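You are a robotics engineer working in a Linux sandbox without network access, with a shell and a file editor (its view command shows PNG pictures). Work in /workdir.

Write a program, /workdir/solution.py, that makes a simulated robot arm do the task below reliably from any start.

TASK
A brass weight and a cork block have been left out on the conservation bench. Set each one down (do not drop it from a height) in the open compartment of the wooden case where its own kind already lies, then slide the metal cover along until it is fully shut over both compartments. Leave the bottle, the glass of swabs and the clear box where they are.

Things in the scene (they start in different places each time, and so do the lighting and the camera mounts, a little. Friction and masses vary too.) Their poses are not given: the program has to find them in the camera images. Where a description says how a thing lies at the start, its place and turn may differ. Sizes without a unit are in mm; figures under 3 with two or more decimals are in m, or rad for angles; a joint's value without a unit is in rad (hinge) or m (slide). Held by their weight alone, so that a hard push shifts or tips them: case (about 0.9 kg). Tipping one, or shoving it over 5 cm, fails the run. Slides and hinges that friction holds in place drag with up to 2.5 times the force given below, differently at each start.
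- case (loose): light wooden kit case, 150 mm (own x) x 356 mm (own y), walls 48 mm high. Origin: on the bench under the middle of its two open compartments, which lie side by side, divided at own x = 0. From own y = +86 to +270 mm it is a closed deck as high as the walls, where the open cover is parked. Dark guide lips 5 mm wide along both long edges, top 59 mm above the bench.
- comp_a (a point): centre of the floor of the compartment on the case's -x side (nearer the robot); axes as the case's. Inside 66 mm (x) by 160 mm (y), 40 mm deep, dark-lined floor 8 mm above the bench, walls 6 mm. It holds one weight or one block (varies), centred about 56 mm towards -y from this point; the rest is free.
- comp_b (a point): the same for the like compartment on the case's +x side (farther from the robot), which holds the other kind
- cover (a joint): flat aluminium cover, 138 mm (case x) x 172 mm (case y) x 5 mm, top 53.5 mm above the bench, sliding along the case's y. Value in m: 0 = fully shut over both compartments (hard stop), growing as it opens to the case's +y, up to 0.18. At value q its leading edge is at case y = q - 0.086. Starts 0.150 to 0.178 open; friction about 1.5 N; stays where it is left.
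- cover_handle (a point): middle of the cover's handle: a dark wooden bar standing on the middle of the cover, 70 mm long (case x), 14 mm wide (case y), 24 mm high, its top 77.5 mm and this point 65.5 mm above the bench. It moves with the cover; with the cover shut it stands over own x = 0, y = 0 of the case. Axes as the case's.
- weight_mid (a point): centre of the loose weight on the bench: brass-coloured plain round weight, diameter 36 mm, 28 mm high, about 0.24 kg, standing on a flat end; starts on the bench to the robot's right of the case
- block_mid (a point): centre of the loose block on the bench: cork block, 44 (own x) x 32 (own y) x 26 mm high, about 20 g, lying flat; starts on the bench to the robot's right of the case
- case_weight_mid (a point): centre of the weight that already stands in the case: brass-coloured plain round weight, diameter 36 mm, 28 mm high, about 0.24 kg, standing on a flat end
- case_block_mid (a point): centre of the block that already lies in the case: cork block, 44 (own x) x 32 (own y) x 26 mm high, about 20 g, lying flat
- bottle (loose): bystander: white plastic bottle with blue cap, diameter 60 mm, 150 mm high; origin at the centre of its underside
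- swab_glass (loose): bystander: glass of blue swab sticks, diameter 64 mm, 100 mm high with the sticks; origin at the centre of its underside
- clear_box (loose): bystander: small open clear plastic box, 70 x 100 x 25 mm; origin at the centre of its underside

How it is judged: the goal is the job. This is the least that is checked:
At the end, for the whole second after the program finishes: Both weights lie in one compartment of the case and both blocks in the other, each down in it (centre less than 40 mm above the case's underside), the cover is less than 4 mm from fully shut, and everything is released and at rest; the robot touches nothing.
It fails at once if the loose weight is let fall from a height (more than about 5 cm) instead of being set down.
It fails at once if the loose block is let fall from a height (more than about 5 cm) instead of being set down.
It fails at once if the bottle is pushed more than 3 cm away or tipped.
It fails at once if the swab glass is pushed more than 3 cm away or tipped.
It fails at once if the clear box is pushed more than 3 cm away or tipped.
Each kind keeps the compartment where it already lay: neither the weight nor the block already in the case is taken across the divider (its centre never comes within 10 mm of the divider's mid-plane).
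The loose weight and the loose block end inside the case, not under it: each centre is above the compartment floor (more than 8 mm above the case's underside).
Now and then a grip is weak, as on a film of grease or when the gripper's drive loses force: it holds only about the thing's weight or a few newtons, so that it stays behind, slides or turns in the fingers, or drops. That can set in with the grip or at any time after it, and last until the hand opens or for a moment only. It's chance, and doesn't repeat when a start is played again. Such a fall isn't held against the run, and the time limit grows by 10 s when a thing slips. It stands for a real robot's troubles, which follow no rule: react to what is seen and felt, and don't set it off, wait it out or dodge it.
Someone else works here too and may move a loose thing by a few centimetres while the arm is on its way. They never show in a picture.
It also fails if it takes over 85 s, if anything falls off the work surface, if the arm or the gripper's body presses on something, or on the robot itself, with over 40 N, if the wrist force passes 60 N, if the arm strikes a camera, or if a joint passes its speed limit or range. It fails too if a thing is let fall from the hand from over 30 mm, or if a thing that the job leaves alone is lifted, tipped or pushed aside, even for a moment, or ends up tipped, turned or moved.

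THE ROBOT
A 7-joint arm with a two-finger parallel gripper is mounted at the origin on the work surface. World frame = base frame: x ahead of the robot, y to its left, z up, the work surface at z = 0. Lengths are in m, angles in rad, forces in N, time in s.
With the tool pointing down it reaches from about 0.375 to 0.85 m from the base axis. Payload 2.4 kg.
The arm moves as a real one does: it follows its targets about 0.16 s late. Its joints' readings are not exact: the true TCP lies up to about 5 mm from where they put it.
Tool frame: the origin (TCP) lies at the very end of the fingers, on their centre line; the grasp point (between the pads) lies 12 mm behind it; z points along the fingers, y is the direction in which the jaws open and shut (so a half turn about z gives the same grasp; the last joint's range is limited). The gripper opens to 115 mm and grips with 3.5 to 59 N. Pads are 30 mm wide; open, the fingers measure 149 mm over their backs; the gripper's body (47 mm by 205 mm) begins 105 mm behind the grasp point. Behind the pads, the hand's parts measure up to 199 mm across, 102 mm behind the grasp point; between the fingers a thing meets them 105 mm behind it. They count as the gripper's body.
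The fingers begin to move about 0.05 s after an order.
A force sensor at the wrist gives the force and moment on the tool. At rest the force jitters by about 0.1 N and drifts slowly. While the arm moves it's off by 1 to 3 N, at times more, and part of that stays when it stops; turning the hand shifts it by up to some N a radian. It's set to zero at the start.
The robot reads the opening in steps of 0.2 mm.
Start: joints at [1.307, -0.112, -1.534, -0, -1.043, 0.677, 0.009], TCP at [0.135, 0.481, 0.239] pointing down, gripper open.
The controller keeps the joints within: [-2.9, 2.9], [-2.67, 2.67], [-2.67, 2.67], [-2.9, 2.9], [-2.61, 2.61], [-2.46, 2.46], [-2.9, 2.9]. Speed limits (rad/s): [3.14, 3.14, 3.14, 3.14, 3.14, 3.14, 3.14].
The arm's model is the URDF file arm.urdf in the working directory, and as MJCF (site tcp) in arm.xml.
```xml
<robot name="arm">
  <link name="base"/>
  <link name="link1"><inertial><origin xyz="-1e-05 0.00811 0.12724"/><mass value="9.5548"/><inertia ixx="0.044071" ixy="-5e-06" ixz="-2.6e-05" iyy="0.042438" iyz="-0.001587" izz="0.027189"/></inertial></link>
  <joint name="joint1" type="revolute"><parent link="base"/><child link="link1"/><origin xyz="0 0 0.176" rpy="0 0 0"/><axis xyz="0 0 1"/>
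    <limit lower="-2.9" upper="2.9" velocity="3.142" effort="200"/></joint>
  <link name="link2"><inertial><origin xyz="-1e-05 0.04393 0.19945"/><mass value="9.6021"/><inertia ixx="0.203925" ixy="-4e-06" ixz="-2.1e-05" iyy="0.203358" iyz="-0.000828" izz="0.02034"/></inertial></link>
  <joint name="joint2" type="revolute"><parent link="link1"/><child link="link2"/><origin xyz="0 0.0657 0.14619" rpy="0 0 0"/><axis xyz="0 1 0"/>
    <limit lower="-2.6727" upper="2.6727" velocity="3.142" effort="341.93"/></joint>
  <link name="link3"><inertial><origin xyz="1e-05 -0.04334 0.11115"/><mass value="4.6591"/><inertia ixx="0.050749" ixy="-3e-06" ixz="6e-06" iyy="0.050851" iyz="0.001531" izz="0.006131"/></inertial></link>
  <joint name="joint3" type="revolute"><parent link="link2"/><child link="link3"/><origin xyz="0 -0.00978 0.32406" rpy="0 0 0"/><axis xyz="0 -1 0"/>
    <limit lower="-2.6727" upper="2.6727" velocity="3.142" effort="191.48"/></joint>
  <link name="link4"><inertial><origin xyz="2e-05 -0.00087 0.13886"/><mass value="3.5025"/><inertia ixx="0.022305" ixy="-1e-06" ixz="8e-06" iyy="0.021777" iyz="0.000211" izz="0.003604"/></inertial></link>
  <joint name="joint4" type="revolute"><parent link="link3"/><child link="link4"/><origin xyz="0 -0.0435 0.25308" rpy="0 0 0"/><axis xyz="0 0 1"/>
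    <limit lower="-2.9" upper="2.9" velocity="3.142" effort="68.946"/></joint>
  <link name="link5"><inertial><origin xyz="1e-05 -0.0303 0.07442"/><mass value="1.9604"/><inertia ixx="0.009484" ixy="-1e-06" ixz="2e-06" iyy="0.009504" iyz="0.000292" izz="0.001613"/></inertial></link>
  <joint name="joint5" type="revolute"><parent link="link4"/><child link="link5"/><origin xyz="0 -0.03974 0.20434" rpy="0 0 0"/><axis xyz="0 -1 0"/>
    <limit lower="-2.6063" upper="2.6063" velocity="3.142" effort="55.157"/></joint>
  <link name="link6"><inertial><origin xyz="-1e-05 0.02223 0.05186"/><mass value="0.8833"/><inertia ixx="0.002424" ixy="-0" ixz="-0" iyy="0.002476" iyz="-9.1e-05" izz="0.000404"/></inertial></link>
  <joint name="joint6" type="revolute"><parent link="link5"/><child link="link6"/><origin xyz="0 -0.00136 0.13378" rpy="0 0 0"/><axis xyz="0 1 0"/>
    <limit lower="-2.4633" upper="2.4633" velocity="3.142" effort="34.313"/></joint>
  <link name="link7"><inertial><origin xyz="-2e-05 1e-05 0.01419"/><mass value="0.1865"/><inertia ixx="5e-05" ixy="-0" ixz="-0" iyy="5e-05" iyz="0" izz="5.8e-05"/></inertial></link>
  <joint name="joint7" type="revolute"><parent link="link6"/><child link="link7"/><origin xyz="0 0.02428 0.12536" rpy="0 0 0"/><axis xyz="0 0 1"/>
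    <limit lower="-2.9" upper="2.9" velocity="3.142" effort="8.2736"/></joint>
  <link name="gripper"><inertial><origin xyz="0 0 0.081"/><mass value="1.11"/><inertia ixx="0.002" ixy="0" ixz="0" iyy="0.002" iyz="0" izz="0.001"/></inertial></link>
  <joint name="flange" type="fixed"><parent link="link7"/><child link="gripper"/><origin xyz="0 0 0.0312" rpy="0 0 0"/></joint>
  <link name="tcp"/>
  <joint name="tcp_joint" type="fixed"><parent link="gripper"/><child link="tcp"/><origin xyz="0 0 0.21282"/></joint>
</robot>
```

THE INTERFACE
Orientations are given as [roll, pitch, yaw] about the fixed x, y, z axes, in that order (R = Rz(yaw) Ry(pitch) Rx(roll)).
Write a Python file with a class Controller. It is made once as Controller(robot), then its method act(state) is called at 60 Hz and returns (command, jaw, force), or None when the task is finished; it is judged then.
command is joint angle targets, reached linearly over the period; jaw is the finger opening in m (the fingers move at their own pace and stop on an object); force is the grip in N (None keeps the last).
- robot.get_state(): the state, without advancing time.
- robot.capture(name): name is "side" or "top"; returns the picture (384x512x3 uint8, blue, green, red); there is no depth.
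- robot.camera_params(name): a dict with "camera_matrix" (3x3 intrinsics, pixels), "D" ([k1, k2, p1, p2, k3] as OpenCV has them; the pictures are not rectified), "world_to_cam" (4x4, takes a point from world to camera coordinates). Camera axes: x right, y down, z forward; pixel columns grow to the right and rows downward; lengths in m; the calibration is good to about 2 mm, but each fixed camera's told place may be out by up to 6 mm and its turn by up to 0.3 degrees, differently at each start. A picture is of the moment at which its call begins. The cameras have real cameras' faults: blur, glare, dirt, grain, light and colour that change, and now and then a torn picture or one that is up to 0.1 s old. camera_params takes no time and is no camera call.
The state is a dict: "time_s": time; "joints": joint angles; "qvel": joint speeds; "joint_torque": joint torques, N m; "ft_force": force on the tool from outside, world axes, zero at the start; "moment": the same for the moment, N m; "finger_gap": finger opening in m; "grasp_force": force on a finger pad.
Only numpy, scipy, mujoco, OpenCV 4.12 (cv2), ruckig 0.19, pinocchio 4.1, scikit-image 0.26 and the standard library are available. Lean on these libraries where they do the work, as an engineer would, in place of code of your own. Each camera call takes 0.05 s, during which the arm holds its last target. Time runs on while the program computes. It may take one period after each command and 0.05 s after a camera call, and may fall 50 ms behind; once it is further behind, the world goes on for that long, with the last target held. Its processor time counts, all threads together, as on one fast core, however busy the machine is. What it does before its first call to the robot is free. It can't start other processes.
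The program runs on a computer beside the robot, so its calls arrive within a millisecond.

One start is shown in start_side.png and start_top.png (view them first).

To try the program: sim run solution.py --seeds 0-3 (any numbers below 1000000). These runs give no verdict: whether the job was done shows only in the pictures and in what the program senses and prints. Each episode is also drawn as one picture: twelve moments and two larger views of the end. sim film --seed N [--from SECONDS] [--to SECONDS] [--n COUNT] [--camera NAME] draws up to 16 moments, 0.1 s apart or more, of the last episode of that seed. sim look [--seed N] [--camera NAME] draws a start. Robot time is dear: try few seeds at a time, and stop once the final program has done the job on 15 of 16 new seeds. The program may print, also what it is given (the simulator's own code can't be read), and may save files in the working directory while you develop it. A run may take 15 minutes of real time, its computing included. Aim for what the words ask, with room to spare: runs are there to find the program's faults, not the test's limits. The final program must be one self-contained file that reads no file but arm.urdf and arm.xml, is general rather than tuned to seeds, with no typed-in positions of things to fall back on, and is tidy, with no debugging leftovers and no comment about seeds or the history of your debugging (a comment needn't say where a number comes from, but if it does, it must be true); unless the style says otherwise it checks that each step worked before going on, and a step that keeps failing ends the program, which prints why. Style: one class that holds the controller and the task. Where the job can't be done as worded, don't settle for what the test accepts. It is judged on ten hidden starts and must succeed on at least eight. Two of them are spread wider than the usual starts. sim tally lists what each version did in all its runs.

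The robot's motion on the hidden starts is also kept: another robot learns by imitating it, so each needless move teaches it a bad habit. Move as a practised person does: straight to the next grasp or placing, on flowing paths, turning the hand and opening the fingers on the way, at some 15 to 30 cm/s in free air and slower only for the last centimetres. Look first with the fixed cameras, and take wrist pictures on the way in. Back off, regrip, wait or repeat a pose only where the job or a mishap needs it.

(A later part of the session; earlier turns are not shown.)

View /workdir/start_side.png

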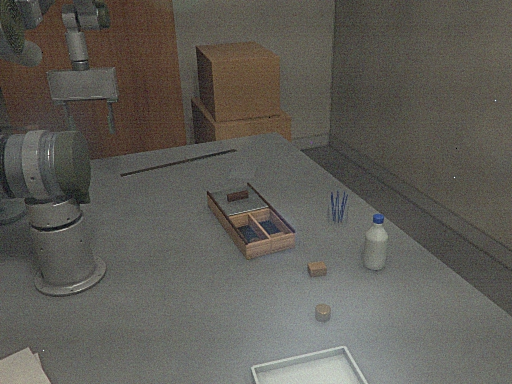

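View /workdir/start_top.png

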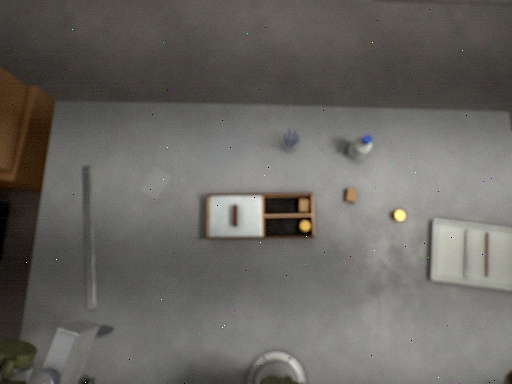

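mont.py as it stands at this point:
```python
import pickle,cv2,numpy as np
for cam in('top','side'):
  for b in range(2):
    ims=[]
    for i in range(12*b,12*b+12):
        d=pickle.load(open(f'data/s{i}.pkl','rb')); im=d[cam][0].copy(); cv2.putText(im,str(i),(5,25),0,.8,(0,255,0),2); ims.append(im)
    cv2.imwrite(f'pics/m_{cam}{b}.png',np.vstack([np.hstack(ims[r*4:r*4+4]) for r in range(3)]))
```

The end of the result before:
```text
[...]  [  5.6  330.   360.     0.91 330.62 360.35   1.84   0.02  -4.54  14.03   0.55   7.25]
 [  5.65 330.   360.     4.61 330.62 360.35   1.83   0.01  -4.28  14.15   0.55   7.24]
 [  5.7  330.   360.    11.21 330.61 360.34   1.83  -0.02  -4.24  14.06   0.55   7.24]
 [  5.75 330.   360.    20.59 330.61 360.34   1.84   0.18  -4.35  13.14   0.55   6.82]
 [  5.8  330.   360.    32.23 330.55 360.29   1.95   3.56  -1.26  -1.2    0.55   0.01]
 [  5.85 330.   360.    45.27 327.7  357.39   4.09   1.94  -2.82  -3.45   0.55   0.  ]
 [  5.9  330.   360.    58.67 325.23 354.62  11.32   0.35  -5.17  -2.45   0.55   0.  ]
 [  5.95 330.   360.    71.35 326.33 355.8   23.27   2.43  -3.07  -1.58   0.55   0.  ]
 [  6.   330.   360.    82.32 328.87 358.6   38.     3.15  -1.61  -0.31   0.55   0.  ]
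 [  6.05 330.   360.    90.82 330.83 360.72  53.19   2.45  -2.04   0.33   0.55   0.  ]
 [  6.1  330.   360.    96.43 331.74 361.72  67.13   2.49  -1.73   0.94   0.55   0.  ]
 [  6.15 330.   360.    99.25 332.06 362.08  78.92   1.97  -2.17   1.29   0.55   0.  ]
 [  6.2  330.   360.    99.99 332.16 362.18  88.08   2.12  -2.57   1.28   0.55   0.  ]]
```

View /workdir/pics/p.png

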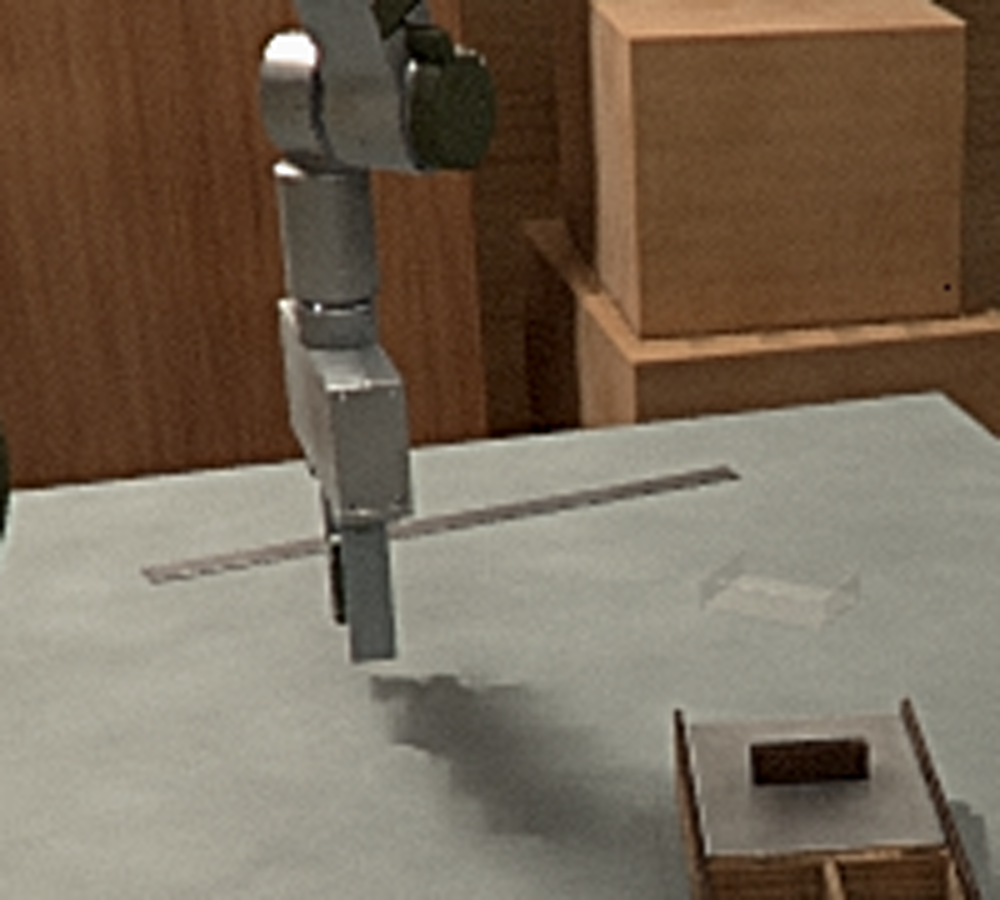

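```bash
cd /workdir; cat > solution.py <<'E'
"""Put the loose weight and block with their own kind in the case, then slide the cover shut.

Things are found by fitting drawn models of them to the two fixed cameras' pictures.  The hand
follows smoothed routes, looks again on the way in, and feels its way over the last centimetres.
A pose on the bench is (x, y, yaw), the case's has the cover's opening as a fourth value, and a
pose of the hand is (x, y, z, yaw) with the jaws opening along the turned y axis.
"""
from collections import deque
from itertools import product
from types import SimpleNamespace

import cv2
import mujoco
import numpy as np
from scipy.optimize import least_squares
from scipy.spatial.transform import Rotation

# Sizes of the things, in their own frames
SIZES = {"weight": (0.036, 0.036, 0.028), "block": (0.044, 0.032, 0.026)}
FLOOR_Z, RIM_Z, COVER_Z, LIP_Z, HANDLE_Z = 0.008, 0.048, 0.0535, 0.059, 0.0775
WELL_X, WELL_HALF_Y = 0.036, 0.080    # a compartment's middle and half its length
RESIDENT_Y = -0.056                   # where the thing already in a compartment lies
COVER_HALF_Y, HANDLE_HALF_Y = 0.086, 0.007
USUAL_OPENING = 0.164
BYSTANDERS = {"bottle": (0.030, 0.150, 0.142), "glass": (0.032, 0.100, 0.060)}  # radius, top, blue at

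# The hand
PAD_WIDTH, FINGER_DEPTH = 0.030, 0.017
BODY_HALF, BODY_ABOVE = (0.0235, 0.1025), 0.114
TIP_HEIGHT = 0.008                    # fingertips above whatever the gripped thing rests on
GRIP_FORCE = 20.0
EMPTY_GAP = 0.012
NEAREST_REACH, FARTHEST_REACH = 0.39, 0.84

# Motion
PERIOD = 1 / 60
STEP = PERIOD / 2
CAMERA_HOLD = 0.05
FAST, BRISK, GUARDED, CREEP = 0.28, 0.16, 0.045, 0.016
TURN_RATE = 1.3
SMOOTHING = np.convolve(np.ones(34) / 34, np.ones(22) / 22)
TRIES = 5

# Pictures
BLUR = {"top": 1.4, "side": 0.6}      # pixels
CELL = 0.004
MAP_X, MAP_Y = np.arange(0.10, 0.98, CELL), np.arange(-0.64, 0.56, CELL)
MOVED = 0.005
# Rough brightness and warmth of the case's parts, the bench being (1, 0)
PALETTE = {"well top": (0.2, 0.0), "lip": (0.4, 0.2), "handle": (0.5, 0.2), "cover": (1.2, 0.0),
           "": (0.8, 0.5)}


class Controller:
    """Controller and task.  The task is a generator that is resumed once per period."""

    def __init__(self, robot):
        cv2.setNumThreads(1)
        self.arm = mujoco.MjModel.from_xml_path("arm.xml")
        self.kin = mujoco.MjData(self.arm)
        self.case_model = self._case_model()
        self.postures = {kind: self._postures(kind) for kind in SIZES}
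        self.robot = robot
        self.cams = {}
        for name in BLUR:
            told = robot.camera_params(name)
            self.cams[name] = SimpleNamespace(
                name=name, K=np.array(told["camera_matrix"]), D=np.array(told["D"]),
                T=np.array(told["world_to_cam"]), maps={})

        self.case = None              # pose
        self.case_look = None         # the case from above at the last grasp
        self.items = {}
        self.bystanders = {}

        self.state = robot.get_state()
        self.joints = np.array(self.state["joints"])
        self.tcp = self._hand_pose(self.joints)
        self.jaw = self.state["finger_gap"]
        self.next_jaw = None          # (opening, height above which it may be taken)
        self.clock = self.state["time_s"]
        self.wrenches = deque(maxlen=14)
        self._halt(self.tcp)
        self.task = self._run()

    def act(self, state):
        self.state = state
        self.tcp = self._hand_pose(state["joints"])
        self.wrenches.append(np.r_[state["ft_force"], state["moment"]])
        try:
            lead_time = next(self.task) or 0.0
        except StopIteration:
            return None
        except RuntimeError as reason:
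            print(f"Giving up: {reason}")
            return None
        if self.next_jaw and self.tcp[2] > self.next_jaw[1]:
            self.jaw, self.next_jaw = self.next_jaw[0], None
        self._advance(self.state["time_s"] + PERIOD + lead_time)
        self._solve_joints(SMOOTHING @ self.trail)
        return self.joints.copy(), self.jaw, GRIP_FORCE

    # ---------------------------------------------------------------- task

    def _run(self):
        yield from self._survey()
        # The weight goes first: being round, it can be gripped past a close neighbour.
        for kind in ("weight", "block"):
            yield from self._stow(self.items[kind])
        yield from self._shut_cover()
        print("Done: weight and block are in the case and the cover is shut.")

    def _stow(self, item):
        for _ in range(TRIES):
            if (yield from self._pick(item)) and (yield from self._place(item)):
                return
            yield from self._find_again(item)
            if item.stowed:
                return
        raise RuntimeError(f"the {item.kind} could not be put in the case in {TRIES} tries")

    def _pick(self, item):
        """Go to the item and close on it.  True if it is held."""
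        def plan():
            item.grip = self._choose_grip(item)
            self._open_when_clear(item.grip.opening)
            slow_z = 0.016 + max(item.z + item.model.size[2], LIP_Z if item.z else 0)
            self._plan(item.pose[:2], item.grip.yaw, slow_z + 0.028, slow_z,
                       [(item.z + TIP_HEIGHT, GUARDED)], item.grip.opening)

        yield from self._approach(plan, lambda views: self._track_item(item, views))
        if (yield from self._feel([0, 0, -1], 3.5)) and self.tcp[2] > item.z + TIP_HEIGHT + 0.006:
            print(f"A finger met something above the {item.kind}.")
            return False

        self.jaw = 0.0
        view = yield from self._look("top")
        self._track_case([view])
        self.case_look = self._case_patch(view)
        yield from self._await_fingers()
        item.grip.width, item.grip.height = self.state["finger_gap"], self.tcp[2] - item.z
        if not 0.022 < item.grip.width < item.grip.opening - 0.002:
            print(f"The fingers did not close on the {item.kind}.")
            return False
        return True

    def _place(self, item):
        """Carry the held item to its compartment and set it down.  True if it is there."""
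        floor_z = FLOOR_Z + item.grip.height
        shift = np.zeros(2)

        def plan():
            free_from = RESIDENT_Y + SIZES[item.kind][1] / 2
            free_to = min(WELL_HALF_Y, self.case[3] - COVER_HALF_Y)
            spot = self._to_world(self.case, [item.well, (free_from + free_to) / 2, 0])[:2] + shift
            self._plan(spot, self.case[2], 0.100, 0.074,
                       [(floor_z + 0.006, GUARDED), (floor_z - 0.005, CREEP)], item.grip.width, item)

        def dropped():
            return self.state["finger_gap"] < EMPTY_GAP

        for _ in range(TRIES):
            yield from self._approach(plan, self._track_case, dropped)
            touch = yield from self._feel([0, 0, -1], 3.0, dropped)
            if dropped():
                print(f"The {item.kind} slipped out of the fingers.")
                return False
            # An early touch under the middle of the hand is the floor, met by an item that has
            # slid down the pads.  Any other early touch is the case or what lies in it.
            early = self.tcp[2] - floor_z
            lever = self._lever(touch) if touch and early > 0.008 else np.zeros(2)
            along_jaws = lever @ [-np.sin(self.tcp[3]), np.cos(self.tcp[3])]
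            if early < 0.024 and abs(along_jaws) < item.grip.width / 2:
                self.jaw = self.state["finger_gap"] + 0.009
                yield from self._until(lambda: self.state["finger_gap"] > self.jaw - 0.004, 1.0)
                item.stowed = True
                return True
            print(f"The {item.kind} did not go in freely; moving over.")
            shift -= 0.008 * lever / (np.linalg.norm(lever) + 1e-6)
        raise RuntimeError(f"the {item.kind} does not go down into its compartment")

    def _find_again(self, item):
        """After a miss or a slip, find where the item has come to lie."""
        if self.state["finger_gap"] > EMPTY_GAP:
            self.jaw = max(self.jaw, item.grip.opening)
            yield from self._await_fingers()
        self._open_when_clear(item.grip.opening)
        self.route = [(np.r_[self.lead[:2], max(self.lead[2], item.z + 0.09), self.lead[3]], FAST)]
        for hand_aside in (False, True, True):
            if hand_aside:
                self._plan(self._aside(), self.lead[3], 0.16, 0.16, [], self.jaw)
            yield from self._until(self._at_rest)
            views = yield from self._look_twice()
            self._track_case(views)
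            if self._search_bench(item, views, 0.5, self.postures[item.kind]):
                return
            if hand_aside and self._search_case(item, views):
                return
        raise RuntimeError(f"the {item.kind} is nowhere to be seen")

    def _shut_cover(self):
        """Straddle the handle and push it with one finger until the hard stop is felt."""
        opening, push_z = 0.042, COVER_Z + 0.009
        slack = opening / 2 - HANDLE_HALF_Y

        def at(y, z=push_z):
            return np.r_[self._to_world(self.case, [0, y, z]), self.case[2]]

        def plan():
            self._open_when_clear(opening)
            self._plan(at(self.case[3])[:2], self.case[2], HANDLE_Z + 0.036, HANDLE_Z + 0.015,
                       [(push_z, GUARDED)], opening)

        for _ in range(TRIES):
            yield from self._approach(plan, self._track_case)
            if (yield from self._feel([0, 0, -1], 3.5)) and self.tcp[2] > push_z + 0.006:
                print("A finger came down on the handle.")
                opening, slack = opening + 0.012, slack + 0.006
                continue
            forward = (at(-1) - at(0))[:3]
            slow_from = min(self.case[3], 0.018 - slack)
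            self.route = [(at(slow_from), BRISK), (at(-slack - 0.016), CREEP)]
            jammed = yield from self._feel(forward, 9.0, lambda: self._to_own(
                self.case, self.tcp[:2])[1] < slow_from - 0.002)
            stopped = jammed or (yield from self._feel(forward, 1.6))
            y = self._to_own(self.case, self.tcp[:2])[1]
            self.case[3] = max(y + slack, 0.0)
            self.route = [(at(y + 0.006, push_z + 0.006), BRISK), (at(y + 0.008, 0.125), FAST)]
            yield from self._until(self._at_rest)
            views = yield from self._look_twice()
            self._track_case(views, cover_moved=True)
            if self.case[3] < (0.008 if stopped else 0.003):
                return
            print(f"The cover is still {1000 * self.case[3]:.0f} mm open.")
        raise RuntimeError("the cover does not shut")

    # ---------------------------------------------------------------- waiting and feeling

    def _until(self, condition, patience=20.0):
        deadline = self.state["time_s"] + patience
        while not condition() and self.state["time_s"] < deadline:
            yield

    def _at_rest(self):
        return (not self.route and np.abs(self.trail[-45] - self.lead).max() < 1e-4
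                and np.linalg.norm(self.tcp[:3] - self.lead[:3]) < 0.003)

    def _await_fingers(self):
        gaps = deque(maxlen=7)
        while len(gaps) < gaps.maxlen or np.ptp(gaps) > 0.0007:
            gaps.append(self.state["finger_gap"])
            yield

    def _open_when_clear(self, opening):
        """Take this opening as soon as the fingers are out from between the walls."""
        self.next_jaw = (opening, LIP_Z if self._over_case(self.tcp[:2]) else 0.035)

    def _approach(self, plan, has_moved, abort=lambda: False):
        """Fly to where the slow descent begins, looking on the way and steering after changes."""
        plan()
        for _ in range(TRIES):
            for time_left in (0.45, 0.0):
                if time_left and self._time_to_descent() < time_left:
                    continue
                yield from self._until(lambda: abort() or self._time_to_descent() <= time_left)
                if abort():
                    return
                moved = has_moved([(yield from self._look("side"))])
                if moved:
                    plan()
            if not moved:
                return
        raise RuntimeError("the goal does not stay in one place")

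    def _feel(self, direction, threshold, abort=lambda: False):
        """Follow the route until it ends or the hand is pushed back; then return that wrench."""
        deadline = self.state["time_s"] + self._time_along(self.route) + 1.5
        while not (abort() or self._at_rest() or self.state["time_s"] > deadline):
            recent = np.array(self.wrenches)
            rise = recent[-1] - recent[:8].mean(axis=0)
            if -rise[:3] @ direction > threshold:
                self._halt(self.tcp)
                for _ in range(2):
                    yield
                rise = self.wrenches[-1] - recent[:8].mean(axis=0)
                return SimpleNamespace(force=rise[:3], moment=rise[3:])
            yield
        return None

    @staticmethod
    def _lever(touch):
        """Where, seen from the TCP, an upward push acts."""
        return np.array([-touch.moment[1], touch.moment[0]]) / max(touch.force[2], 1.0)

    # ---------------------------------------------------------------- motion

    def _hand_pose(self, joints):
        self.kin.qpos[:] = joints
        mujoco.mj_kinematics(self.arm, self.kin)
        axes = self.kin.site_xmat[0].reshape(3, 3)
        return np.r_[self.kin.site_xpos[0], np.arctan2(-axes[0, 1], axes[1, 1])]

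    def _solve_joints(self, pose):
        """Newton steps to a downward pose of the hand; the spare sixth joint stays as it is."""
        c, s = np.cos(pose[3]), np.sin(pose[3])
        wanted = np.array([[-c, -s, 0], [-s, c, 0], [0, 0, -1]])
        jac, used = np.zeros((6, 7)), [0, 1, 2, 3, 4, 6]
        for _ in range(2):
            place = self._hand_pose(self.joints)[:3]
            mujoco.mj_comPos(self.arm, self.kin)
            mujoco.mj_jacSite(self.arm, self.kin, jac[:3], jac[3:], 0)
            turn = 0.5 * np.cross(self.kin.site_xmat[0].reshape(3, 3).T, wanted.T).sum(axis=0)
            J = jac[:, used]
            step = np.linalg.solve(J.T @ J + 1e-5 * np.eye(6), J.T @ np.r_[pose[:3] - place, turn])
            self.joints[used] += np.clip(step, -0.04, 0.04)
        self.joints = np.clip(self.joints, *(0.99 * self.arm.jnt_range.T))

    def _halt(self, pose):
        self.route = []               # (pose, speed) still to be reached by the lead point
        self.lead = np.array(pose)
        self.trail = np.tile(pose, (len(SMOOTHING), 1))

    @staticmethod
    def _duration(start, goal, speed):
        return max(np.linalg.norm(goal[:3] - start[:3]) / speed, abs(goal[3] - start[3]) / TURN_RATE)

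    def _time_along(self, route):
        starts = [self.lead] + [goal for goal, _ in route]
        return sum(self._duration(start, *leg) for start, leg in zip(starts, route))

    def _time_to_descent(self):
        return self._time_along([leg for leg in self.route if leg[1] > GUARDED])

    def _advance(self, until):
        """Run the lead point along the route; the hand follows its smoothed trail."""
        for _ in range(min(round((until - self.clock) / STEP), 8)):
            left = STEP
            while self.route and left > 0:
                goal, speed = self.route[0]
                need = self._duration(self.lead, goal, speed)
                if need <= left:
                    self.lead = self.route.pop(0)[0]
                else:
                    self.lead = self.lead + (goal - self.lead) * left / need
                left -= need
            self.trail = np.vstack([self.trail[1:], self.lead])
        self.clock = until

    def _plan(self, xy, yaw, hover_z, slow_z, descent, opening, held=None):
        """Route: up, along the shortest arc that keeps clear, and down over the goal."""
        if np.hypot(*xy) > FARTHEST_REACH:
            raise RuntimeError("the goal is out of reach")
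        start, end = self.lead, np.r_[xy, hover_z, yaw]
        span = np.linalg.norm(end[:2] - start[:2])
        sideways = np.array([start[1] - end[1], end[0] - start[0]]) / max(span, 1e-6)
        s = np.linspace(0, 1, 17)[:, None]
        obstacles = self._obstacles(held)
        nearest = min(NEAREST_REACH, np.hypot(*start[:2]), np.hypot(*xy))
        best = None
        for lift_z, bulge, rise in product({max(start[2], 0.055), max(start[2], 0.1)},
                                           (0, 0.12, -0.12, 0.3, -0.3), (0.06, 0.3)):
            first = np.r_[start[:2], lift_z, start[3]]
            arc = first + s * (end - first) + 4 * s * (1 - s) * span * np.r_[bulge * sideways, rise, 0]
            room = self._clearance(arc - [0, 0, 0.012 * bool(held), 0], opening, obstacles)
            cost = (lift_z + np.linalg.norm(np.diff(arc[:, :3], axis=0), axis=1).sum()
                    + 30 * np.maximum(0.022 - room, 0).mean() + 10 * max(0.012 - room.min(), 0)
                    + 10 * max(nearest - np.hypot(arc[:, 0], arc[:, 1]).min(), 0))
            if best is None or cost < best[0]:
                best = cost, arc
        self.route = [(pose, FAST if span > 0.06 else BRISK) for pose in best[1]]
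        self.route += [(np.r_[xy, z, yaw], speed) for z, speed in [(slow_z, BRISK)] + descent]

    def _aside(self):
        """A place for the hand from which the arm hides neither the case nor the bench by it."""
        bearing = np.arctan2(self.case[1], self.case[0]) - 0.95
        return 0.42 * np.array([np.cos(bearing), np.sin(bearing)])

    def _obstacles(self, skip=None):
        """Rows of x, y, yaw, two half sizes, rounding radius and top."""
        q = self.case[3]
        parts = [(x, 0.092, 0.003, 0.178, LIP_Z) for x in (-0.072, 0.072)]
        parts += [(0, 0, 0.003, 0.086, RIM_Z), (0, -0.083, 0.075, 0.003, RIM_Z),
                  (0, 0.175, 0.075, 0.095, RIM_Z), (0, q, 0.069, COVER_HALF_Y, COVER_Z),
                  (0, q, 0.035, HANDLE_HALF_Y, HANDLE_Z), (0, RESIDENT_Y, 0.058, 0.018, 0.036)]
        rows = [(*self._to_world(self.case, [x, y, 0])[:2], self.case[2], a, b, 0, top)
                for x, y, a, b, top in parts]
        rows += [(*xy, 0, 0, 0, *BYSTANDERS[name][:2]) for name, xy in self.bystanders.items()]
        for item in self._loose(skip):
            a, b, height = item.model.size
            shape = (0, 0, a / 2) if item.model.round else (a / 2, b / 2, 0)
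            rows.append((*item.pose, *shape, item.z + height))
        return np.array(rows)

    @staticmethod
    def _clearance(poses, opening, obstacles):
        """Least distance from the fingers and the gripper's body to an obstacle, per pose."""
        ys = opening / 2 + np.array([0, FINGER_DEPTH])
        hand = np.array(
            [(x, y, 0) for x in np.linspace(-0.5, 0.5, 4) * PAD_WIDTH for y in (*ys, *-ys, 0)]
            + [(x, y, BODY_ABOVE) for x in (-BODY_HALF[0], BODY_HALF[0])
               for y in np.linspace(-1, 1, 9) * BODY_HALF[1]])
        flat = (poses[:, :1] + 1j * poses[:, 1:2]
                + (hand[:, 0] + 1j * hand[:, 1]) * np.exp(1j * poses[:, 3:]))
        x, y, yaw, a, b, radius, top = obstacles.T
        own = (flat[..., None] - (x + 1j * y)) * np.exp(-1j * yaw)
        dx, dy = np.abs(own.real) - a, np.abs(own.imag) - b
        beside = np.hypot(np.maximum(dx, 0), np.maximum(dy, 0)) + np.minimum(np.maximum(dx, dy), 0)
        above = (poses[:, 2:3] + hand[:, 2])[..., None] - top
        return np.maximum(beside - radius, above).min(axis=(1, 2))

    def _choose_grip(self, item):
        """The turn and opening that leave most room, preferring to be lined up with the case."""
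        a, b, _ = item.model.size
        if item.model.round:
            ways = [(turn, a) for turn in np.radians(np.arange(-80, 91, 10))]
        else:
            turn = item.pose[2] - self.case[2]
            ways = [((t + np.pi / 2) % np.pi - np.pi / 2, width)
                    for t, width in ((turn, b), (turn + np.pi / 2, a))]
        obstacles = self._obstacles(item)
        grips = []
        for (turn, width), play in product(ways, (0.030, 0.020)):
            yaw = self.case[2] + turn
            pose = np.array([[*item.pose[:2], item.z + TIP_HEIGHT, yaw]])
            room = self._clearance(pose, width + play, obstacles)[0]
            cost = max(0.016 - room, 0) + 0.003 * abs(turn) + 0.4 * width - 0.3 * play
            grips.append(SimpleNamespace(cost=cost, yaw=yaw, opening=width + play))
        return min(grips, key=lambda grip: grip.cost)

    # ---------------------------------------------------------------- shapes

    @staticmethod
    def _to_world(pose, points):
        c, s = np.cos(pose[2]), np.sin(pose[2])
        return np.asarray(points) @ np.array([[c, s, 0], [-s, c, 0], [0, 0, 1]]) + [*pose[:2], 0]

    @staticmethod
    def _to_own(pose, xy):
        c, s = np.cos(pose[2]), np.sin(pose[2])
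        return (np.asarray(xy) - pose[:2]) @ np.array([[c, -s], [s, c]])

    def _over_case(self, xy):
        x, y = self._to_own(self.case, xy)
        return abs(x) < 0.09 and -0.1 < y < 0.28

    def _loose(self, skip=None):
        return [item for item in self.items.values() if item is not skip and not item.stowed]

    @staticmethod
    def _prism(outline, z0, z1, name, side_names):
        """Faces as (corners, label), anticlockwise seen from outside; the top comes last."""
        ends = zip(outline, np.roll(outline, -1, axis=0), side_names)
        return ([(np.array([[*a, z0], [*b, z0], [*b, z1], [*a, z1]]), f"{name} {side}")
                 for a, b, side in ends] + [(np.c_[outline, np.full(len(outline), z1)], f"{name} top")])

    def _box(self, x0, x1, y0, y1, z0, z1, name):
        outline = np.array([[x0, y0], [x1, y0], [x1, y1], [x0, y1]])
        return self._prism(outline, z0, z1, name, ("-y", "+x", "+y", "-x"))

    def _drum(self, x, y, radius, z0, z1, name):
        angles = np.arange(16) * np.pi / 8
        outline = np.c_[x + radius * np.cos(angles), y + radius * np.sin(angles)]
        return self._prism(outline, z0, z1, name, ["side"] * 16)

    @staticmethod
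    def _model(faces, steps, shade_weight, **more):
        """steps: sizes of a small change in each fitted value of the pose."""
        counts, labels = [len(corners) for corners, _ in faces], [label for _, label in faces]
        return SimpleNamespace(
            points=np.vstack([corners for corners, _ in faces]), starts=np.cumsum([0] + counts),
            labels=labels, steps=np.array(steps), gain=np.float32([shade_weight, 1, 1]),
            slides=np.repeat([label.startswith(("cover", "handle")) for label in labels], counts), **more)

    def _case_model(self):
        """The case with its cover shut, faces in drawing order for a camera on the robot's side."""
        shell = self._box(-0.075, 0.075, -0.086, 0.27, 0, RIM_Z, "case")
        faces = shell[-1:]
        for x in (WELL_X, -WELL_X):
            faces += self._box(x - 0.033, x + 0.033, -WELL_HALF_Y, WELL_HALF_Y, RIM_Z, FLOOR_Z, "well")
            faces += self._drum(x, RESIDENT_Y, 0.018, FLOOR_Z, 0.035, f"resident{x:+}")
        faces += shell[:-1]
        for x in (-0.072, 0, 0.072):
            faces += self._box(x - 0.003, x + 0.003, -0.086, 0.08, 0, RIM_Z, "rim")[-1:]
        faces += self._box(-0.075, 0.075, -0.086, -0.08, 0, RIM_Z, "rim")[-1:]
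        faces += self._box(0.07, 0.075, -0.086, 0.27, RIM_Z, LIP_Z, "lip")
        faces += self._box(-0.069, 0.069, -COVER_HALF_Y, COVER_HALF_Y, RIM_Z, COVER_Z, "cover")
        faces += self._box(-0.075, -0.07, -0.086, 0.27, RIM_Z, LIP_Z, "lip")
        faces += self._box(-0.035, 0.035, -HANDLE_HALF_Y, HANDLE_HALF_Y, COVER_Z, HANDLE_Z, "handle")
        return self._model(faces, [0.002, 0.002, 0.012, 0.002], 0.7)

    def _postures(self, kind):
        """Models of an item lying flat and, as it may after a fall, on its side."""
        a, b, height = SIZES[kind]
        is_round = kind == "weight"
        faces = (self._drum(0, 0, a / 2, 0, height, kind) if is_round
                 else self._box(-a / 2, a / 2, -b / 2, b / 2, 0, height, kind))
        faces.append((faces[-1][0][::-1] * [1, 1, 0], f"{kind} underside"))
        tipped = [(corners[:, [0, 2, 1]] * [1, -1, 1] + [0, height / 2, b / 2], label)
                  for corners, label in faces]
        steps = [0.0015, 0.0015, 0.1]
        return [self._model(faces, steps[:2] if is_round else steps, 0.35,
                            size=(a, b, height), round=is_round),
                self._model(tipped, steps, 0.35, size=(a, height, b), round=False)]

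    # ---------------------------------------------------------------- pictures

    @staticmethod
    def _project(cam, points, T=None):
        T = cam.T if T is None else T
        k1, k2, p1, p2, k3 = cam.D
        seen = points @ T[:3, :3].T + T[:3, 3]
        x, y = seen[..., 0] / seen[..., 2], seen[..., 1] / seen[..., 2]
        r2 = x * x + y * y
        radial = 1 + r2 * (k1 + r2 * (k2 + r2 * k3))
        u = x * radial + 2 * p1 * x * y + p2 * (r2 + 2 * x * x)
        v = y * radial + 2 * p2 * x * y + p1 * (r2 + 2 * y * y)
        return np.stack([cam.K[0, 0] * u + cam.K[0, 2], cam.K[1, 1] * v + cam.K[1, 2]], axis=-1)

    @staticmethod
    def _eye(cam):
        return -cam.T[:3, :3].T @ cam.T[:3, 3]

    def _on_plane(self, cam, pixel, z):
        ray = cv2.undistortPoints(np.float64(pixel).reshape(1, 1, 2), cam.K, cam.D).ravel()
        ray, eye = cam.T[:3, :3].T @ [*ray, 1], self._eye(cam)
        return (eye + ray * (z - eye[2]) / ray[2])[:2]

    def _flatten(self, cam, picture, z):
        """The picture laid on the level plane at height z, over MAP_X by MAP_Y."""
        if z not in cam.maps:
            grid = np.dstack([*np.meshgrid(MAP_X, MAP_Y, indexing="ij"),
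                              np.full((len(MAP_X), len(MAP_Y)), z)])
            cam.maps[z] = self._project(cam, grid).astype(np.float32)
        return cv2.remap(picture, cam.maps[z], None, cv2.INTER_LINEAR)

    def _look(self, name):
        """One picture on the move: the target is first sent ahead by half the camera's hold."""
        yield CAMERA_HOLD / 2
        return self._view(name, 1)

    def _look_twice(self, frames=1):
        """A view from each camera, with the arm at rest."""
        yield
        return [self._view(name, frames) for name in self.cams]

    def _view(self, name, frames):
        """A picture as brightness, warmth and greenness relative to the bench, the arm masked."""
        cam, joints = self.cams[name], self.state["joints"]
        shots = [self.robot.capture(name) for _ in range(frames)]
        self.state = self.robot.get_state()
        picture = shots[0]
        if frames == 3:
            a, b, c = shots
            picture = np.maximum(np.minimum(a, b), np.minimum(np.maximum(a, b), c))
        if name == "top":
            picture = cv2.medianBlur(picture, 3)
        seen = self._unhidden(cam, joints, picture.shape[:2])
        middle = np.s_[45:175:4, 60:250:4]
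        samples = self._flatten(cam, picture, 0.014)[middle][self._flatten(cam, seen, 0.014)[middle] > 0]
        mix = np.array([[1 / 3, 1 / 3, 1 / 3], [-1, 0, 1], [-0.5, 1, -0.5]])
        mix = mix / np.maximum(np.median(samples, axis=0), 8)
        return SimpleNamespace(cam=cam, seen=seen, image=cv2.transform(picture.astype(np.float32), mix))

    def _unhidden(self, cam, joints, shape):
        x, y, z, yaw = self._hand_pose(joints)
        mask = np.ones(shape, np.uint8)
        links = self.kin.xpos[1:]
        for a, b, radius in zip(links, links[1:], (0.12, 0.12, 0.11, 0.09, 0.08, 0.07, 0.06)):
            ends = np.array([a, b])
            depth = max((ends @ cam.T[2, :3] + cam.T[2, 3]).min(), 0.2)
            pixels = np.clip(self._project(cam, ends), -2000, 2000).astype(int).tolist()
            cv2.line(mask, *pixels, 0, int(2 * radius * cam.K[0, 0] / depth))
        fingers = (0.026, self.state["finger_gap"] / 2 + 0.024, -0.010, BODY_ABOVE)
        for a, b, z0, z1 in (fingers, (0.036, 0.112, BODY_ABOVE - 0.008, 0.225)):
            corners = self._to_world((x, y, yaw), list(product((-a, a), (-b, b), (z + z0, z + z1))))
            cv2.fillConvexPoly(mask, cv2.convexHull(self._project(cam, corners).astype(np.int32)), 0)
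        return mask.astype(np.float32)

    def _outlines(self, cam, model, pose, z=0.0):
        """The faces turned to the camera, as (pixels, label)."""
        points = model.points + [0, 0, z]
        if len(pose) > 3:
            points[model.slides, 1] += pose[3]
        pixels, first = self._project(cam, self._to_world(pose, points)), model.starts[:-1]
        a, b = pixels[first + 1] - pixels[first], pixels[first + 2] - pixels[first + 1]
        facing = np.flatnonzero(a[:, 0] * b[:, 1] < a[:, 1] * b[:, 0])
        return [(pixels[first[i]:model.starts[i + 1]], model.labels[i]) for i in facing]

    @staticmethod
    def _paint(outlines, numbers, corner, size, scale):
        canvas = np.zeros((round(size[1] * scale), round(size[0] * scale)), np.uint8)
        for pixels, label in outlines:
            fine = np.rint(((pixels - corner + 0.5) * scale - 0.5) * 16).astype(np.int32)
            cv2.fillConvexPoly(canvas, fine, numbers[label], cv2.LINE_8, 4)
        return canvas

    # ---------------------------------------------------------------- fitting

    def _compare(self, view, model, pose, z, soften, behind, before):
        """Draw the model, give each face the colour that fits best, and linearise what is left.

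        Returns the Gauss-Newton terms, the share of the picture explained and the colours, or
        None if too little of the thing is in view.
        """
        own = self._outlines(view.cam, model, pose, z)
        pixels, margin = np.vstack([p for p, _ in own]), 4 + 2 * soften
        corner = np.maximum(pixels.min(axis=0) - margin, 0).astype(int)
        far = np.minimum(pixels.max(axis=0) + margin + 1, view.seen.shape[::-1]).astype(int)
        if (far - corner).min() < 8:
            return None
        width, height = size = (far - corner).tolist()
        window = np.s_[corner[1]:far[1], corner[0]:far[0]]
        scale = 3 if width * height > 2500 else 6
        blur = np.hypot(BLUR[view.cam.name], soften)
        behind, before = ([(p, label) for p, label in others
                           if (p.max(axis=0) > corner).all() and (p.min(axis=0) < far).all()]
                          for others in (behind, before))
        labels = dict.fromkeys(label for _, label in behind + own + before)
        numbers = {label: i + 1 for i, label in enumerate(labels)}
        count = len(numbers) + 1

        cell = (np.arange(height * scale) // scale * width)[:, None] + np.arange(width * scale) // scale
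        canvas = self._paint(behind + own + before, numbers, corner, size, scale)
        shares = np.bincount((cell * count + canvas).ravel(), minlength=width * height * count)
        shares = shares.astype(np.float32).reshape(height, width, count) / scale ** 2
        shares = cv2.GaussianBlur(shares, (0, 0), blur)
        covered = shares[..., list({numbers[label] for _, label in own})].sum(axis=2)
        near = cv2.dilate(np.uint8(covered > 0.3), np.ones((int(7 + 2 * soften),) * 2, np.uint8))
        if (view.seen[window] * covered).sum() <= 0.3 * covered.sum():
            return None
        used = near * view.seen[window] > 0
        patch = cv2.GaussianBlur(view.image[window], (0, 0), soften) if soften else view.image[window]
        A, Y = shares[used], patch[used] * model.gain
        mean = Y.mean(axis=0)
        trust = np.ones(len(Y), np.float32)
        for _ in range(2):
            solver = np.linalg.inv((A.T * trust) @ A + 0.05 * np.eye(count, dtype=np.float32)) @ (A.T * trust)
            colours = solver @ (Y - mean) + mean
            left = Y - A @ colours
            error = (left * left).sum(axis=1)
            trust = 1 / (1 + error / (9 * np.median(error) + 1e-4))

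        table = np.zeros((256, 1, 3), np.float32)
        table[:count, 0] = colours

        def draw(at):
            outlines = behind + self._outlines(view.cam, model, at, z) + before
            fine = cv2.LUT(cv2.merge([self._paint(outlines, numbers, corner, size, scale)] * 3), table)
            return cv2.resize(fine, size, interpolation=cv2.INTER_AREA)

        slopes = []
        for step, nudge in zip(model.steps, np.eye(len(pose))):
            change = draw(pose + step * nudge) - draw(pose - step * nudge)
            slope = cv2.GaussianBlur(change, (0, 0), blur)[used] / (2 * step)
            slopes.append(slope - A @ (solver @ slope))
        slopes = np.array(slopes)
        weighted = (slopes * trust[:, None]).reshape(len(slopes), -1) / np.average(error + 1e-5, weights=trust)
        return SimpleNamespace(
            hessian=weighted @ slopes.reshape(len(slopes), -1).T, gradient=weighted @ left.ravel(),
            score=1 - error.sum() / ((Y - mean) ** 2).sum(),
            colours={label: colours[i] - colours[0] * [0, 1, 1] for label, i in numbers.items()})

    def _fit(self, views, model, pose, softening, z=0.0, others=None):
        """Refine a pose, one step per entry of softening (extra blur in pixels)."""
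        pose, terms = np.array(pose, float), []
        others = others or [([], [])] * len(views)
        for soften in softening:
            terms = [self._compare(view, model, pose, z, soften, *rest) for view, rest in zip(views, others)]
            terms = [term for term in terms if term]
            if not terms:
                return SimpleNamespace(pose=pose, score=0.0, model=model, terms=[])
            step = np.linalg.solve(sum(t.hessian for t in terms) + np.diag(0.1 / model.steps ** 2),
                                   sum(t.gradient for t in terms))
            pose[:len(step)] += np.clip(step, -4 * model.steps, 4 * model.steps)
        return SimpleNamespace(pose=pose, score=np.mean([t.score for t in terms]), model=model, terms=terms)

    def _fit_item(self, views, model, xy, z=0.0, neighbours=(), yaw=None):
        """Fit an item near xy, with the case and its neighbours drawn around it."""
        others = []
        for view in views:
            eye = self._eye(view.cam)[:2]
            behind, before = self._outlines(view.cam, self.case_model, self.case), []
            if z == FLOOR_Z:
                before = [face for face in behind if face[1].startswith(("rim", "lip", "case -", "cover"))]
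                behind = [face for face in behind if not face[1].startswith("resident")]
            for other in neighbours:
                nearer = np.linalg.norm(other.pose[:2] - eye) < np.linalg.norm(xy - eye)
                (before if nearer else behind).extend(self._outlines(view.cam, other.model, other.pose))
            others.append((behind, before))
        yaws = [yaw] if yaw is not None else [0.0] if model.round else [0.0, 1.05, -1.05]
        best = max((self._fit(views, model, [*xy, start], [1.5, 1, 0], z, others) for start in yaws),
                   key=lambda fit: fit.score)
        return self._fit(views, model, best.pose, [0, 0], z, others)

    @staticmethod
    def _hue(colour):
        """Higher for brass than for cork."""
        return np.clip(np.degrees(np.arctan2(colour[2], colour[1])), -15, 15)

    def _spot_case(self, view, guess, turns, reach):
        """Coarse pose of the case: slide drawings of it over the picture, at half size."""
        cam = view.cam
        image = np.clip(view.image[..., :2] - np.float32([1, 0]), -1, 0.6) * view.seen[..., None]
        image = cv2.resize(image, None, fx=0.5, fy=0.5, interpolation=cv2.INTER_AREA)
        image = cv2.copyMakeBorder(image, *[reach + 60] * 4, cv2.BORDER_CONSTANT, value=0)
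        parts = list(PALETTE)
        table = np.float32([(1, 0), *PALETTE.values()]) - np.float32([1, 0])
        numbers = {label: 1 + next(i for i, part in enumerate(parts) if label.startswith(part))
                   for label in self.case_model.labels}
        origin = self._project(cam, np.r_[guess[:2], RIM_Z])
        best = None
        for turn in turns:
            pose = guess + [0, 0, turn, 0]
            outlines = self._outlines(cam, self.case_model, pose)
            pixels = np.vstack([p for p, _ in outlines])
            corner, size = (pixels.min(axis=0) // 2 - 3).astype(int), (np.ptp(pixels, axis=0) // 2 + 8).astype(int)
            drawing = table[self._paint(outlines, numbers, 2 * corner, 2 * size, 1)]
            drawing = cv2.GaussianBlur(cv2.resize(drawing, size.tolist(), interpolation=cv2.INTER_AREA), (0, 0), 0.8)
            (u, v), (width, height) = corner + 60, size + 2 * reach
            match = cv2.matchTemplate(image[v:v + height, u:u + width], drawing, cv2.TM_CCOEFF_NORMED)
            _, score, _, place = cv2.minMaxLoc(match)
            if best is None or score > best[0]:
                best = score, np.r_[self._on_plane(cam, origin + 2 * (np.array(place) - reach), RIM_Z), pose[2:]]
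        return best[1]

    def _colour_map(self, views, z, sign, masks):
        """How much warmer (sign 1) or bluer (-1) than its surroundings each spot of a plane is."""
        total = weight = 0
        for view, mask in zip(views, masks):
            flat, seen = self._flatten(view.cam, view.image, z), self._flatten(view.cam, mask, z)
            tint = np.clip(sign * flat[..., 1] / (0.5 + 0.5 * flat[..., 0]), -0.15, 0.5) * seen
            around = cv2.blur(tint, (25, 25)) / (cv2.blur(seen, (25, 25)) + 1e-3)
            inside = cv2.GaussianBlur(seen, (0, 0), 2.5)
            total = total + cv2.GaussianBlur(tint, (0, 0), 2.5) - inside * around
            weight = weight + inside
        return total / np.maximum(weight, 0.7)

    def _warm_spots(self, views, centre, radius, count, known=()):
        """The warmest item-sized spots on the bench, the case and known items left out."""
        masks = []
        for view in views:
            mask = view.seen.copy()
            for model, pose in [(self.case_model, self.case)] + [(k.model, k.pose) for k in known]:
                pixels = np.vstack([p for p, _ in self._outlines(view.cam, model, pose)])
                hull = cv2.convexHull(np.rint(pixels).astype(np.int32))
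                cv2.fillConvexPoly(mask, hull, 0)
                cv2.polylines(mask, [hull], True, 0, 4)
            masks.append(mask)
        warmth = self._colour_map(views, 0.014, 1, masks)
        warmth[np.hypot(MAP_X[:, None] - centre[0], MAP_Y - centre[1]) > radius] = 0
        spots = []
        for _ in range(count):
            _, strength, _, (j, i) = cv2.minMaxLoc(warmth)
            if strength > 0.11:
                spots.append(np.array([MAP_X[i], MAP_Y[j]]))
            cv2.circle(warmth, (j, i), 9, 0, -1)
        return spots

    # ---------------------------------------------------------------- finding things

    def _survey(self):
        problem = None
        for _ in range(3):
            problem = self._read_scene((yield from self._look_twice(frames=3)))
            if problem is None:
                return
        raise RuntimeError(problem)

    def _read_scene(self, views):
        """Find everything in the first pictures.  Returns what went wrong, if anything."""
        top, side = views
        middle = self._on_plane(top.cam, top.cam.K[:2, 2], RIM_Z)
        rough = self._spot_case(top, np.r_[middle, 0, USUAL_OPENING], np.radians(np.arange(-42, 43, 7)), 56)
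        from_top = self._fit([top], self.case_model, rough, [2, 1, 0, 0])
        from_side = self._fit([side], self.case_model, from_top.pose, [2, 2, 1, 0, 0])
        if from_top.score < 0.6 or from_side.score < 0.4:
            return "the case is not to be seen"
        self.case = from_top.pose
        marks = [[0, -0.07, RIM_Z], [0, 0.2, RIM_Z]]
        pairs = list(zip(self._to_world(from_top.pose, marks), self._to_world(from_side.pose, marks)))
        told = {name: cam.T for name, cam in self.cams.items()}
        self._reconcile(pairs)
        self.case = self._fit(views, self.case_model, self.case, [1, 0, 0]).pose

        spots = self._warm_spots(views, (0, 0), FARTHEST_REACH, 3)
        fits = [{kind: self._fit_item(views, self.postures[kind][0], xy) for kind in SIZES} for xy in spots]
        choices = [(a["weight"], b["block"]) for a in fits for b in fits if a is not b]
        if not choices:
            return "the loose weight and block are not both to be seen"
        weight, block = max(choices, key=lambda pair: pair[0].score + pair[1].score)
        well = self._weight_well(top, from_top.terms[0].colours)
        for kind, fit, other, x in (("weight", weight, block, well), ("block", block, weight, -well)):
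            fit = self._fit_item(views, fit.model, fit.pose[:2], 0, [other], fit.pose[2])
            if fit.score < 0.5:
                return f"the loose {kind} is not to be made out"
            self.items[kind] = SimpleNamespace(
                kind=kind, model=fit.model, pose=fit.pose, z=0.0, well=x, stowed=False, grip=None)
        self._find_bystanders(views)
        return None

    def _reconcile(self, pairs):
        """Nudge both cameras, as little as possible, until they put the paired points together."""
        cams = list(self.cams.values())
        points = np.array(pairs)
        pixels = [self._project(cam, points[:, i]) for i, cam in enumerate(cams)]

        def nudged(cam, amounts):
            change = np.eye(4)
            change[:3, :3] = Rotation.from_rotvec(np.radians(0.13) * amounts[:3]).as_matrix()
            change[:3, 3] = 0.003 * amounts[3:]
            return change @ cam.T

        def misfit(x):
            true = np.c_[x[12:].reshape(-1, 2), points[:, 0, 2]]
            errors = [self._project(cam, true, nudged(cam, amounts)) - seen
                      for cam, amounts, seen in zip(cams, (x[:6], x[6:12]), pixels)]
            return np.r_[x[:12], np.ravel(errors) / 0.3]

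        x = least_squares(misfit, np.r_[np.zeros(12), points[:, 0, :2].ravel()], method="lm", max_nfev=100).x
        for cam, amounts in zip(cams, (x[:6], x[6:12])):
            cam.T, cam.maps = nudged(cam, amounts), {}

    def _weight_well(self, top, colours):
        """Own x of the compartment with the weight in it, told by hue and by shape."""
        evidence = 0.0
        for x in (-WELL_X, WELL_X):
            xy = self._to_world(self.case, [x, RESIDENT_Y, 0])[:2]
            weight, block = (self._fit_item([top], self.postures[kind][0], xy, FLOOR_Z, yaw=self.case[2])
                             for kind in ("weight", "block"))
            evidence += np.sign(x) * (self._hue(colours[f"resident{x:+} top"]) / 8
                                      + (weight.score - block.score) / 0.15)
        return np.copysign(WELL_X, evidence)

    def _find_bystanders(self, views):
        """The bottle by its blue cap and the glass by its blue sticks."""
        for name, (_, _, blue_z) in BYSTANDERS.items():
            maps = [self._colour_map([view], blue_z, -1, [view.seen]) for view in views]
            blue = np.minimum(*maps) + 0.2 * sum(maps)
            blue[np.hypot(MAP_X[:, None], MAP_Y) < 0.3] = 0
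            for x, y in [self.bystanders["bottle"]] if name == "glass" and "bottle" in self.bystanders else []:
                blue[np.hypot(MAP_X[:, None] - x, MAP_Y - y) < 0.055] = 0
            _, strength, _, (j, i) = cv2.minMaxLoc(blue)
            if strength > 0.02:
                self.bystanders[name] = np.array([MAP_X[i], MAP_Y[j]])

    def _track_case(self, views, cover_moved=False):
        """Check the case's pose and follow it if it has been moved.  True if so."""
        fit = self._fit(views, self.case_model, self.case, [2, 1, 0, 0] if cover_moved else [1.5])
        change = (fit.pose - self.case) * [1, 1, 0.1, 0]
        if cover_moved and fit.score > 0.5:
            self.case = fit.pose
        if not fit.terms or (fit.score > 0.6 and np.linalg.norm(change) < MOVED):
            return False
        rough = self._spot_case(views[0], self.case, np.radians([-16, -8, 0, 8, 16]), 18)
        found = self._fit(views, self.case_model, rough, [2, 1, 1, 1.5])
        change = (found.pose - self.case) * [1, 1, 0.1, 0]
        if found.score < max(fit.score + 0.02, 0.6) or np.linalg.norm(change) < MOVED:
            return False
        print(f"The case has moved by {1000 * np.linalg.norm(change):.0f} mm.")
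        self.case = found.pose
        return True

    def _track_item(self, item, views):
        """Check the item's pose and follow it if it has been moved.  True if so."""
        if item.z:
            return False
        before = item.pose
        fit = self._fit_item(views, item.model, before[:2], 0, self._loose(item), before[2])
        change = (fit.pose - before) * [1, 1, 0.025]
        if not fit.terms or (self._is_item(fit) and np.linalg.norm(change) < MOVED):
            return False
        if not self._search_bench(item, views, 0.09, [item.model]):
            return False
        change = item.pose - before
        change[2] = 0.025 * np.sin(change[2])
        if np.linalg.norm(change) < MOVED:
            item.pose = before
            return False
        print(f"The {item.kind} has moved by {1000 * np.linalg.norm(change[:2]):.0f} mm.")
        return True

    @staticmethod
    def _is_item(fit):
        """Whether a fit explains the picture with something warmer than the bench."""
        faces = [colour[1] for term in fit.terms for label, colour in term.colours.items()
                 if label in fit.model.labels]
        return fit.score > 0.62 and max(faces) > 0.15

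    def _search_bench(self, item, views, radius, models):
        """Look for the item on the bench around its last place.  True if found."""
        neighbours = self._loose(item)
        for other in neighbours:
            self._search_near(other, views)
        for xy in self._warm_spots(views, item.pose[:2], radius, 2, neighbours):
            fits = [self._fit_item(views, model, xy, 0, neighbours) for model in models]
            fit = max(fits, key=lambda f: f.score + 0.02 * (f is fits[0]))
            if self._is_item(fit):
                item.pose, item.model, item.z = fit.pose, fit.model, 0.0
                return True
        return False

    def _search_near(self, item, views):
        fit = self._fit_item(views, item.model, item.pose[:2], 0, (), item.pose[2])
        if self._is_item(fit):
            item.pose = fit.pose

    def _case_patch(self, view):
        """The case from above in its own frame, as warmth on a grid, and the grid."""
        grid = np.dstack([*np.meshgrid(np.arange(-0.08, 0.081, 0.002), np.arange(-0.09, 0.275, 0.002),
                                       indexing="ij")])
        points = self._to_world(self.case, np.dstack([grid, np.full(grid.shape[:2], 0.04)]))
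        pixels = self._project(view.cam, points).astype(np.float32)
        return SimpleNamespace(grid=grid, warmth=cv2.remap(view.image[..., 1], pixels, None, cv2.INTER_LINEAR),
                               seen=cv2.remap(view.seen, pixels, None, cv2.INTER_LINEAR))

    def _search_case(self, item, views):
        """Look for the item in or on the case, by what is new since the last grasp."""
        if item.z:
            xy = item.pose[:2]
        elif self.case_look:
            now, then = self._case_patch(views[0]), self.case_look
            new = cv2.GaussianBlur((now.warmth - then.warmth) * now.seen * then.seen, (0, 0), 5)
            _, strength, _, (j, i) = cv2.minMaxLoc(new)
            if strength < 0.08:
                return False
            xy = self._to_world(self.case, [*now.grid[i, j], 0])[:2]
        else:
            return False
        x, y = self._to_own(self.case, xy)
        if y > self.case[3] - COVER_HALF_Y:
            z = COVER_Z
        elif abs(abs(x) - WELL_X) > 0.022 or y < -0.068:
            z = RIM_Z
        elif y < RESIDENT_Y + 0.026:
            z = FLOOR_Z + SIZES[item.kind][2]
        else:
            z = FLOOR_Z
        fit = self._fit_item(views[:1], self.postures[item.kind][0], xy, z)
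        item.pose, item.model, item.z = fit.pose, fit.model, z
        item.stowed = z == FLOOR_Z and x * item.well > 0
        return True
E
cat > t2.py <<'E'
import pickle,sys,time,numpy as np,cv2
from solution import *
np.set_printoptions(precision=1,suppress=True,linewidth=200)
class R:
    def __init__(s,d): s.d=d; s.k={'top':0,'side':0}
    def camera_params(s,n): return s.d['cam'][n]
    def get_state(s): return s.d['st']
    def capture(s,n): s.k[n]+=1; return s.d[n][(s.k[n]-1)%5]
sc=np.array([1e3,1e3,57.3,1e3])
tiles=[]
for i in range(24):
    d=pickle.load(open(f'data/s{i}.pkl','rb')); c=Controller(R(d))
    t=time.process_time(); vs=[c._view(n,3) for n in c.cams]; pr=c._read_scene(vs); t=time.process_time()-t
    print(i,pr,'%.2fs'%t,c.case*sc,{k:(v.pose*sc[:3],v.well) for k,v in c.items.items()}.values(),[v*1e3 for v in c.bystanders.values()])
    o=''
    for n in('top','side'):
        v=c._view(n,1); t=time.process_time(); f=c._fit([v],c.case_model,c.case,[1.5]); o+=f' {n} case {(f.pose-c.case)*sc} {f.score:.2f} {1e3*(time.process_time()-t):.0f}ms'
    for it in c.items.values():
        t=time.process_time(); f=c._fit_item([v],it.model,it.pose[:2],0,c._loose(it),it.pose[2]); o+=f' {it.kind} {(f.pose-it.pose)*sc[:3]} {f.score:.2f} {1e3*(time.process_time()-t):.0f}ms'
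    print('     ',o)
    im=d['top'][0].copy()
    for nm,xy in c.bystanders.items(): cv2.circle(im,tuple(c._project(c.cams['top'],np.r_[xy,BYSTANDERS[nm][2]]).round().astype(int).tolist()),9,(0,0,255) if nm=='bottle' else (0,255,0),1)
    tiles.append(im[90:290,150:450])
cv2.imwrite('pics/b.png',np.vstack([np.hstack(tiles[r*6:r*6+6]) for r in range(4)]))
E
export OMP_NUM_THREADS=1 OPENBLAS_NUM_THREADS=1; python3 t2.py | sed 's/np.float64//g;s/array//g;s/dict_values//'
```

View /workdir/pics/b.png

```text
Traceback (most recent call last):
  File "/workdir/t2.py", line 13, in <module>
    t=time.process_time(); vs=[c._view(n,3) for n in c.cams]; pr=c._read_scene(vs); t=time.process_time()-t
                                                                 ~~~~~~~~~~~~~^^^^
  File "/workdir/solution.py", line 786, in _read_scene
    fits = [{kind: self._fit_item(views, self.postures[kind][0], xy) for kind in SIZES} for xy in spots]
                   ~~~~~~~~~~~~~~^^^^^^^^^^^^^^^^^^^^^^^^^^^^^^^^^^^
  File "/workdir/solution.py", line 691, in _fit_item
    best = max((self._fit(views, model, [*xy, start], [1.5, 1, 0], z, others) for start in yaws),
  File "/workdir/solution.py", line 691, in <genexpr>
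    best = max((self._fit(views, model, [*xy, start], [1.5, 1, 0], z, others) for start in yaws),
                ~~~~~~~~~^^^^^^^^^^^^^^^^^^^^^^^^^^^^^^^^^^^^^^^^^^^^^^^^^^^^
  File "/workdir/solution.py", line 668, in _fit
    terms = [self._compare(view, model, pose, z, soften, *rest) for view, rest in zip(views, others)]
             ~~~~~~~~~~~~~^^^^^^^^^^^^^^^^^^^^^^^^^^^^^^^^^^^^^
  File "/workdir/solution.py", line 653, in _compare
    change = draw(pose + step * nudge) - draw(pose - step * nudge)
             ~~~~^^^^^^^^^^^^^^^^^^^^^
  File "/workdir/solution.py", line 648, in draw
    fine = cv2.LUT(cv2.merge([self._paint(outlines, numbers, corner, size, scale)] * 3), table)
                              ~~~~~~~~~~~^^^^^^^^^^^^^^^^^^^^^^^^^^^^^^^^^^^^^^^^
  File "/workdir/solution.py", line 594, in _paint
    cv2.fillConvexPoly(canvas, fine, numbers[label], cv2.LINE_8, 4)
                                     ~~~~~~~^^^^^^^
KeyError: 'block +x'
```

```text
The path /workdir/pics/b.png does not exist. Please provide a valid path.
```

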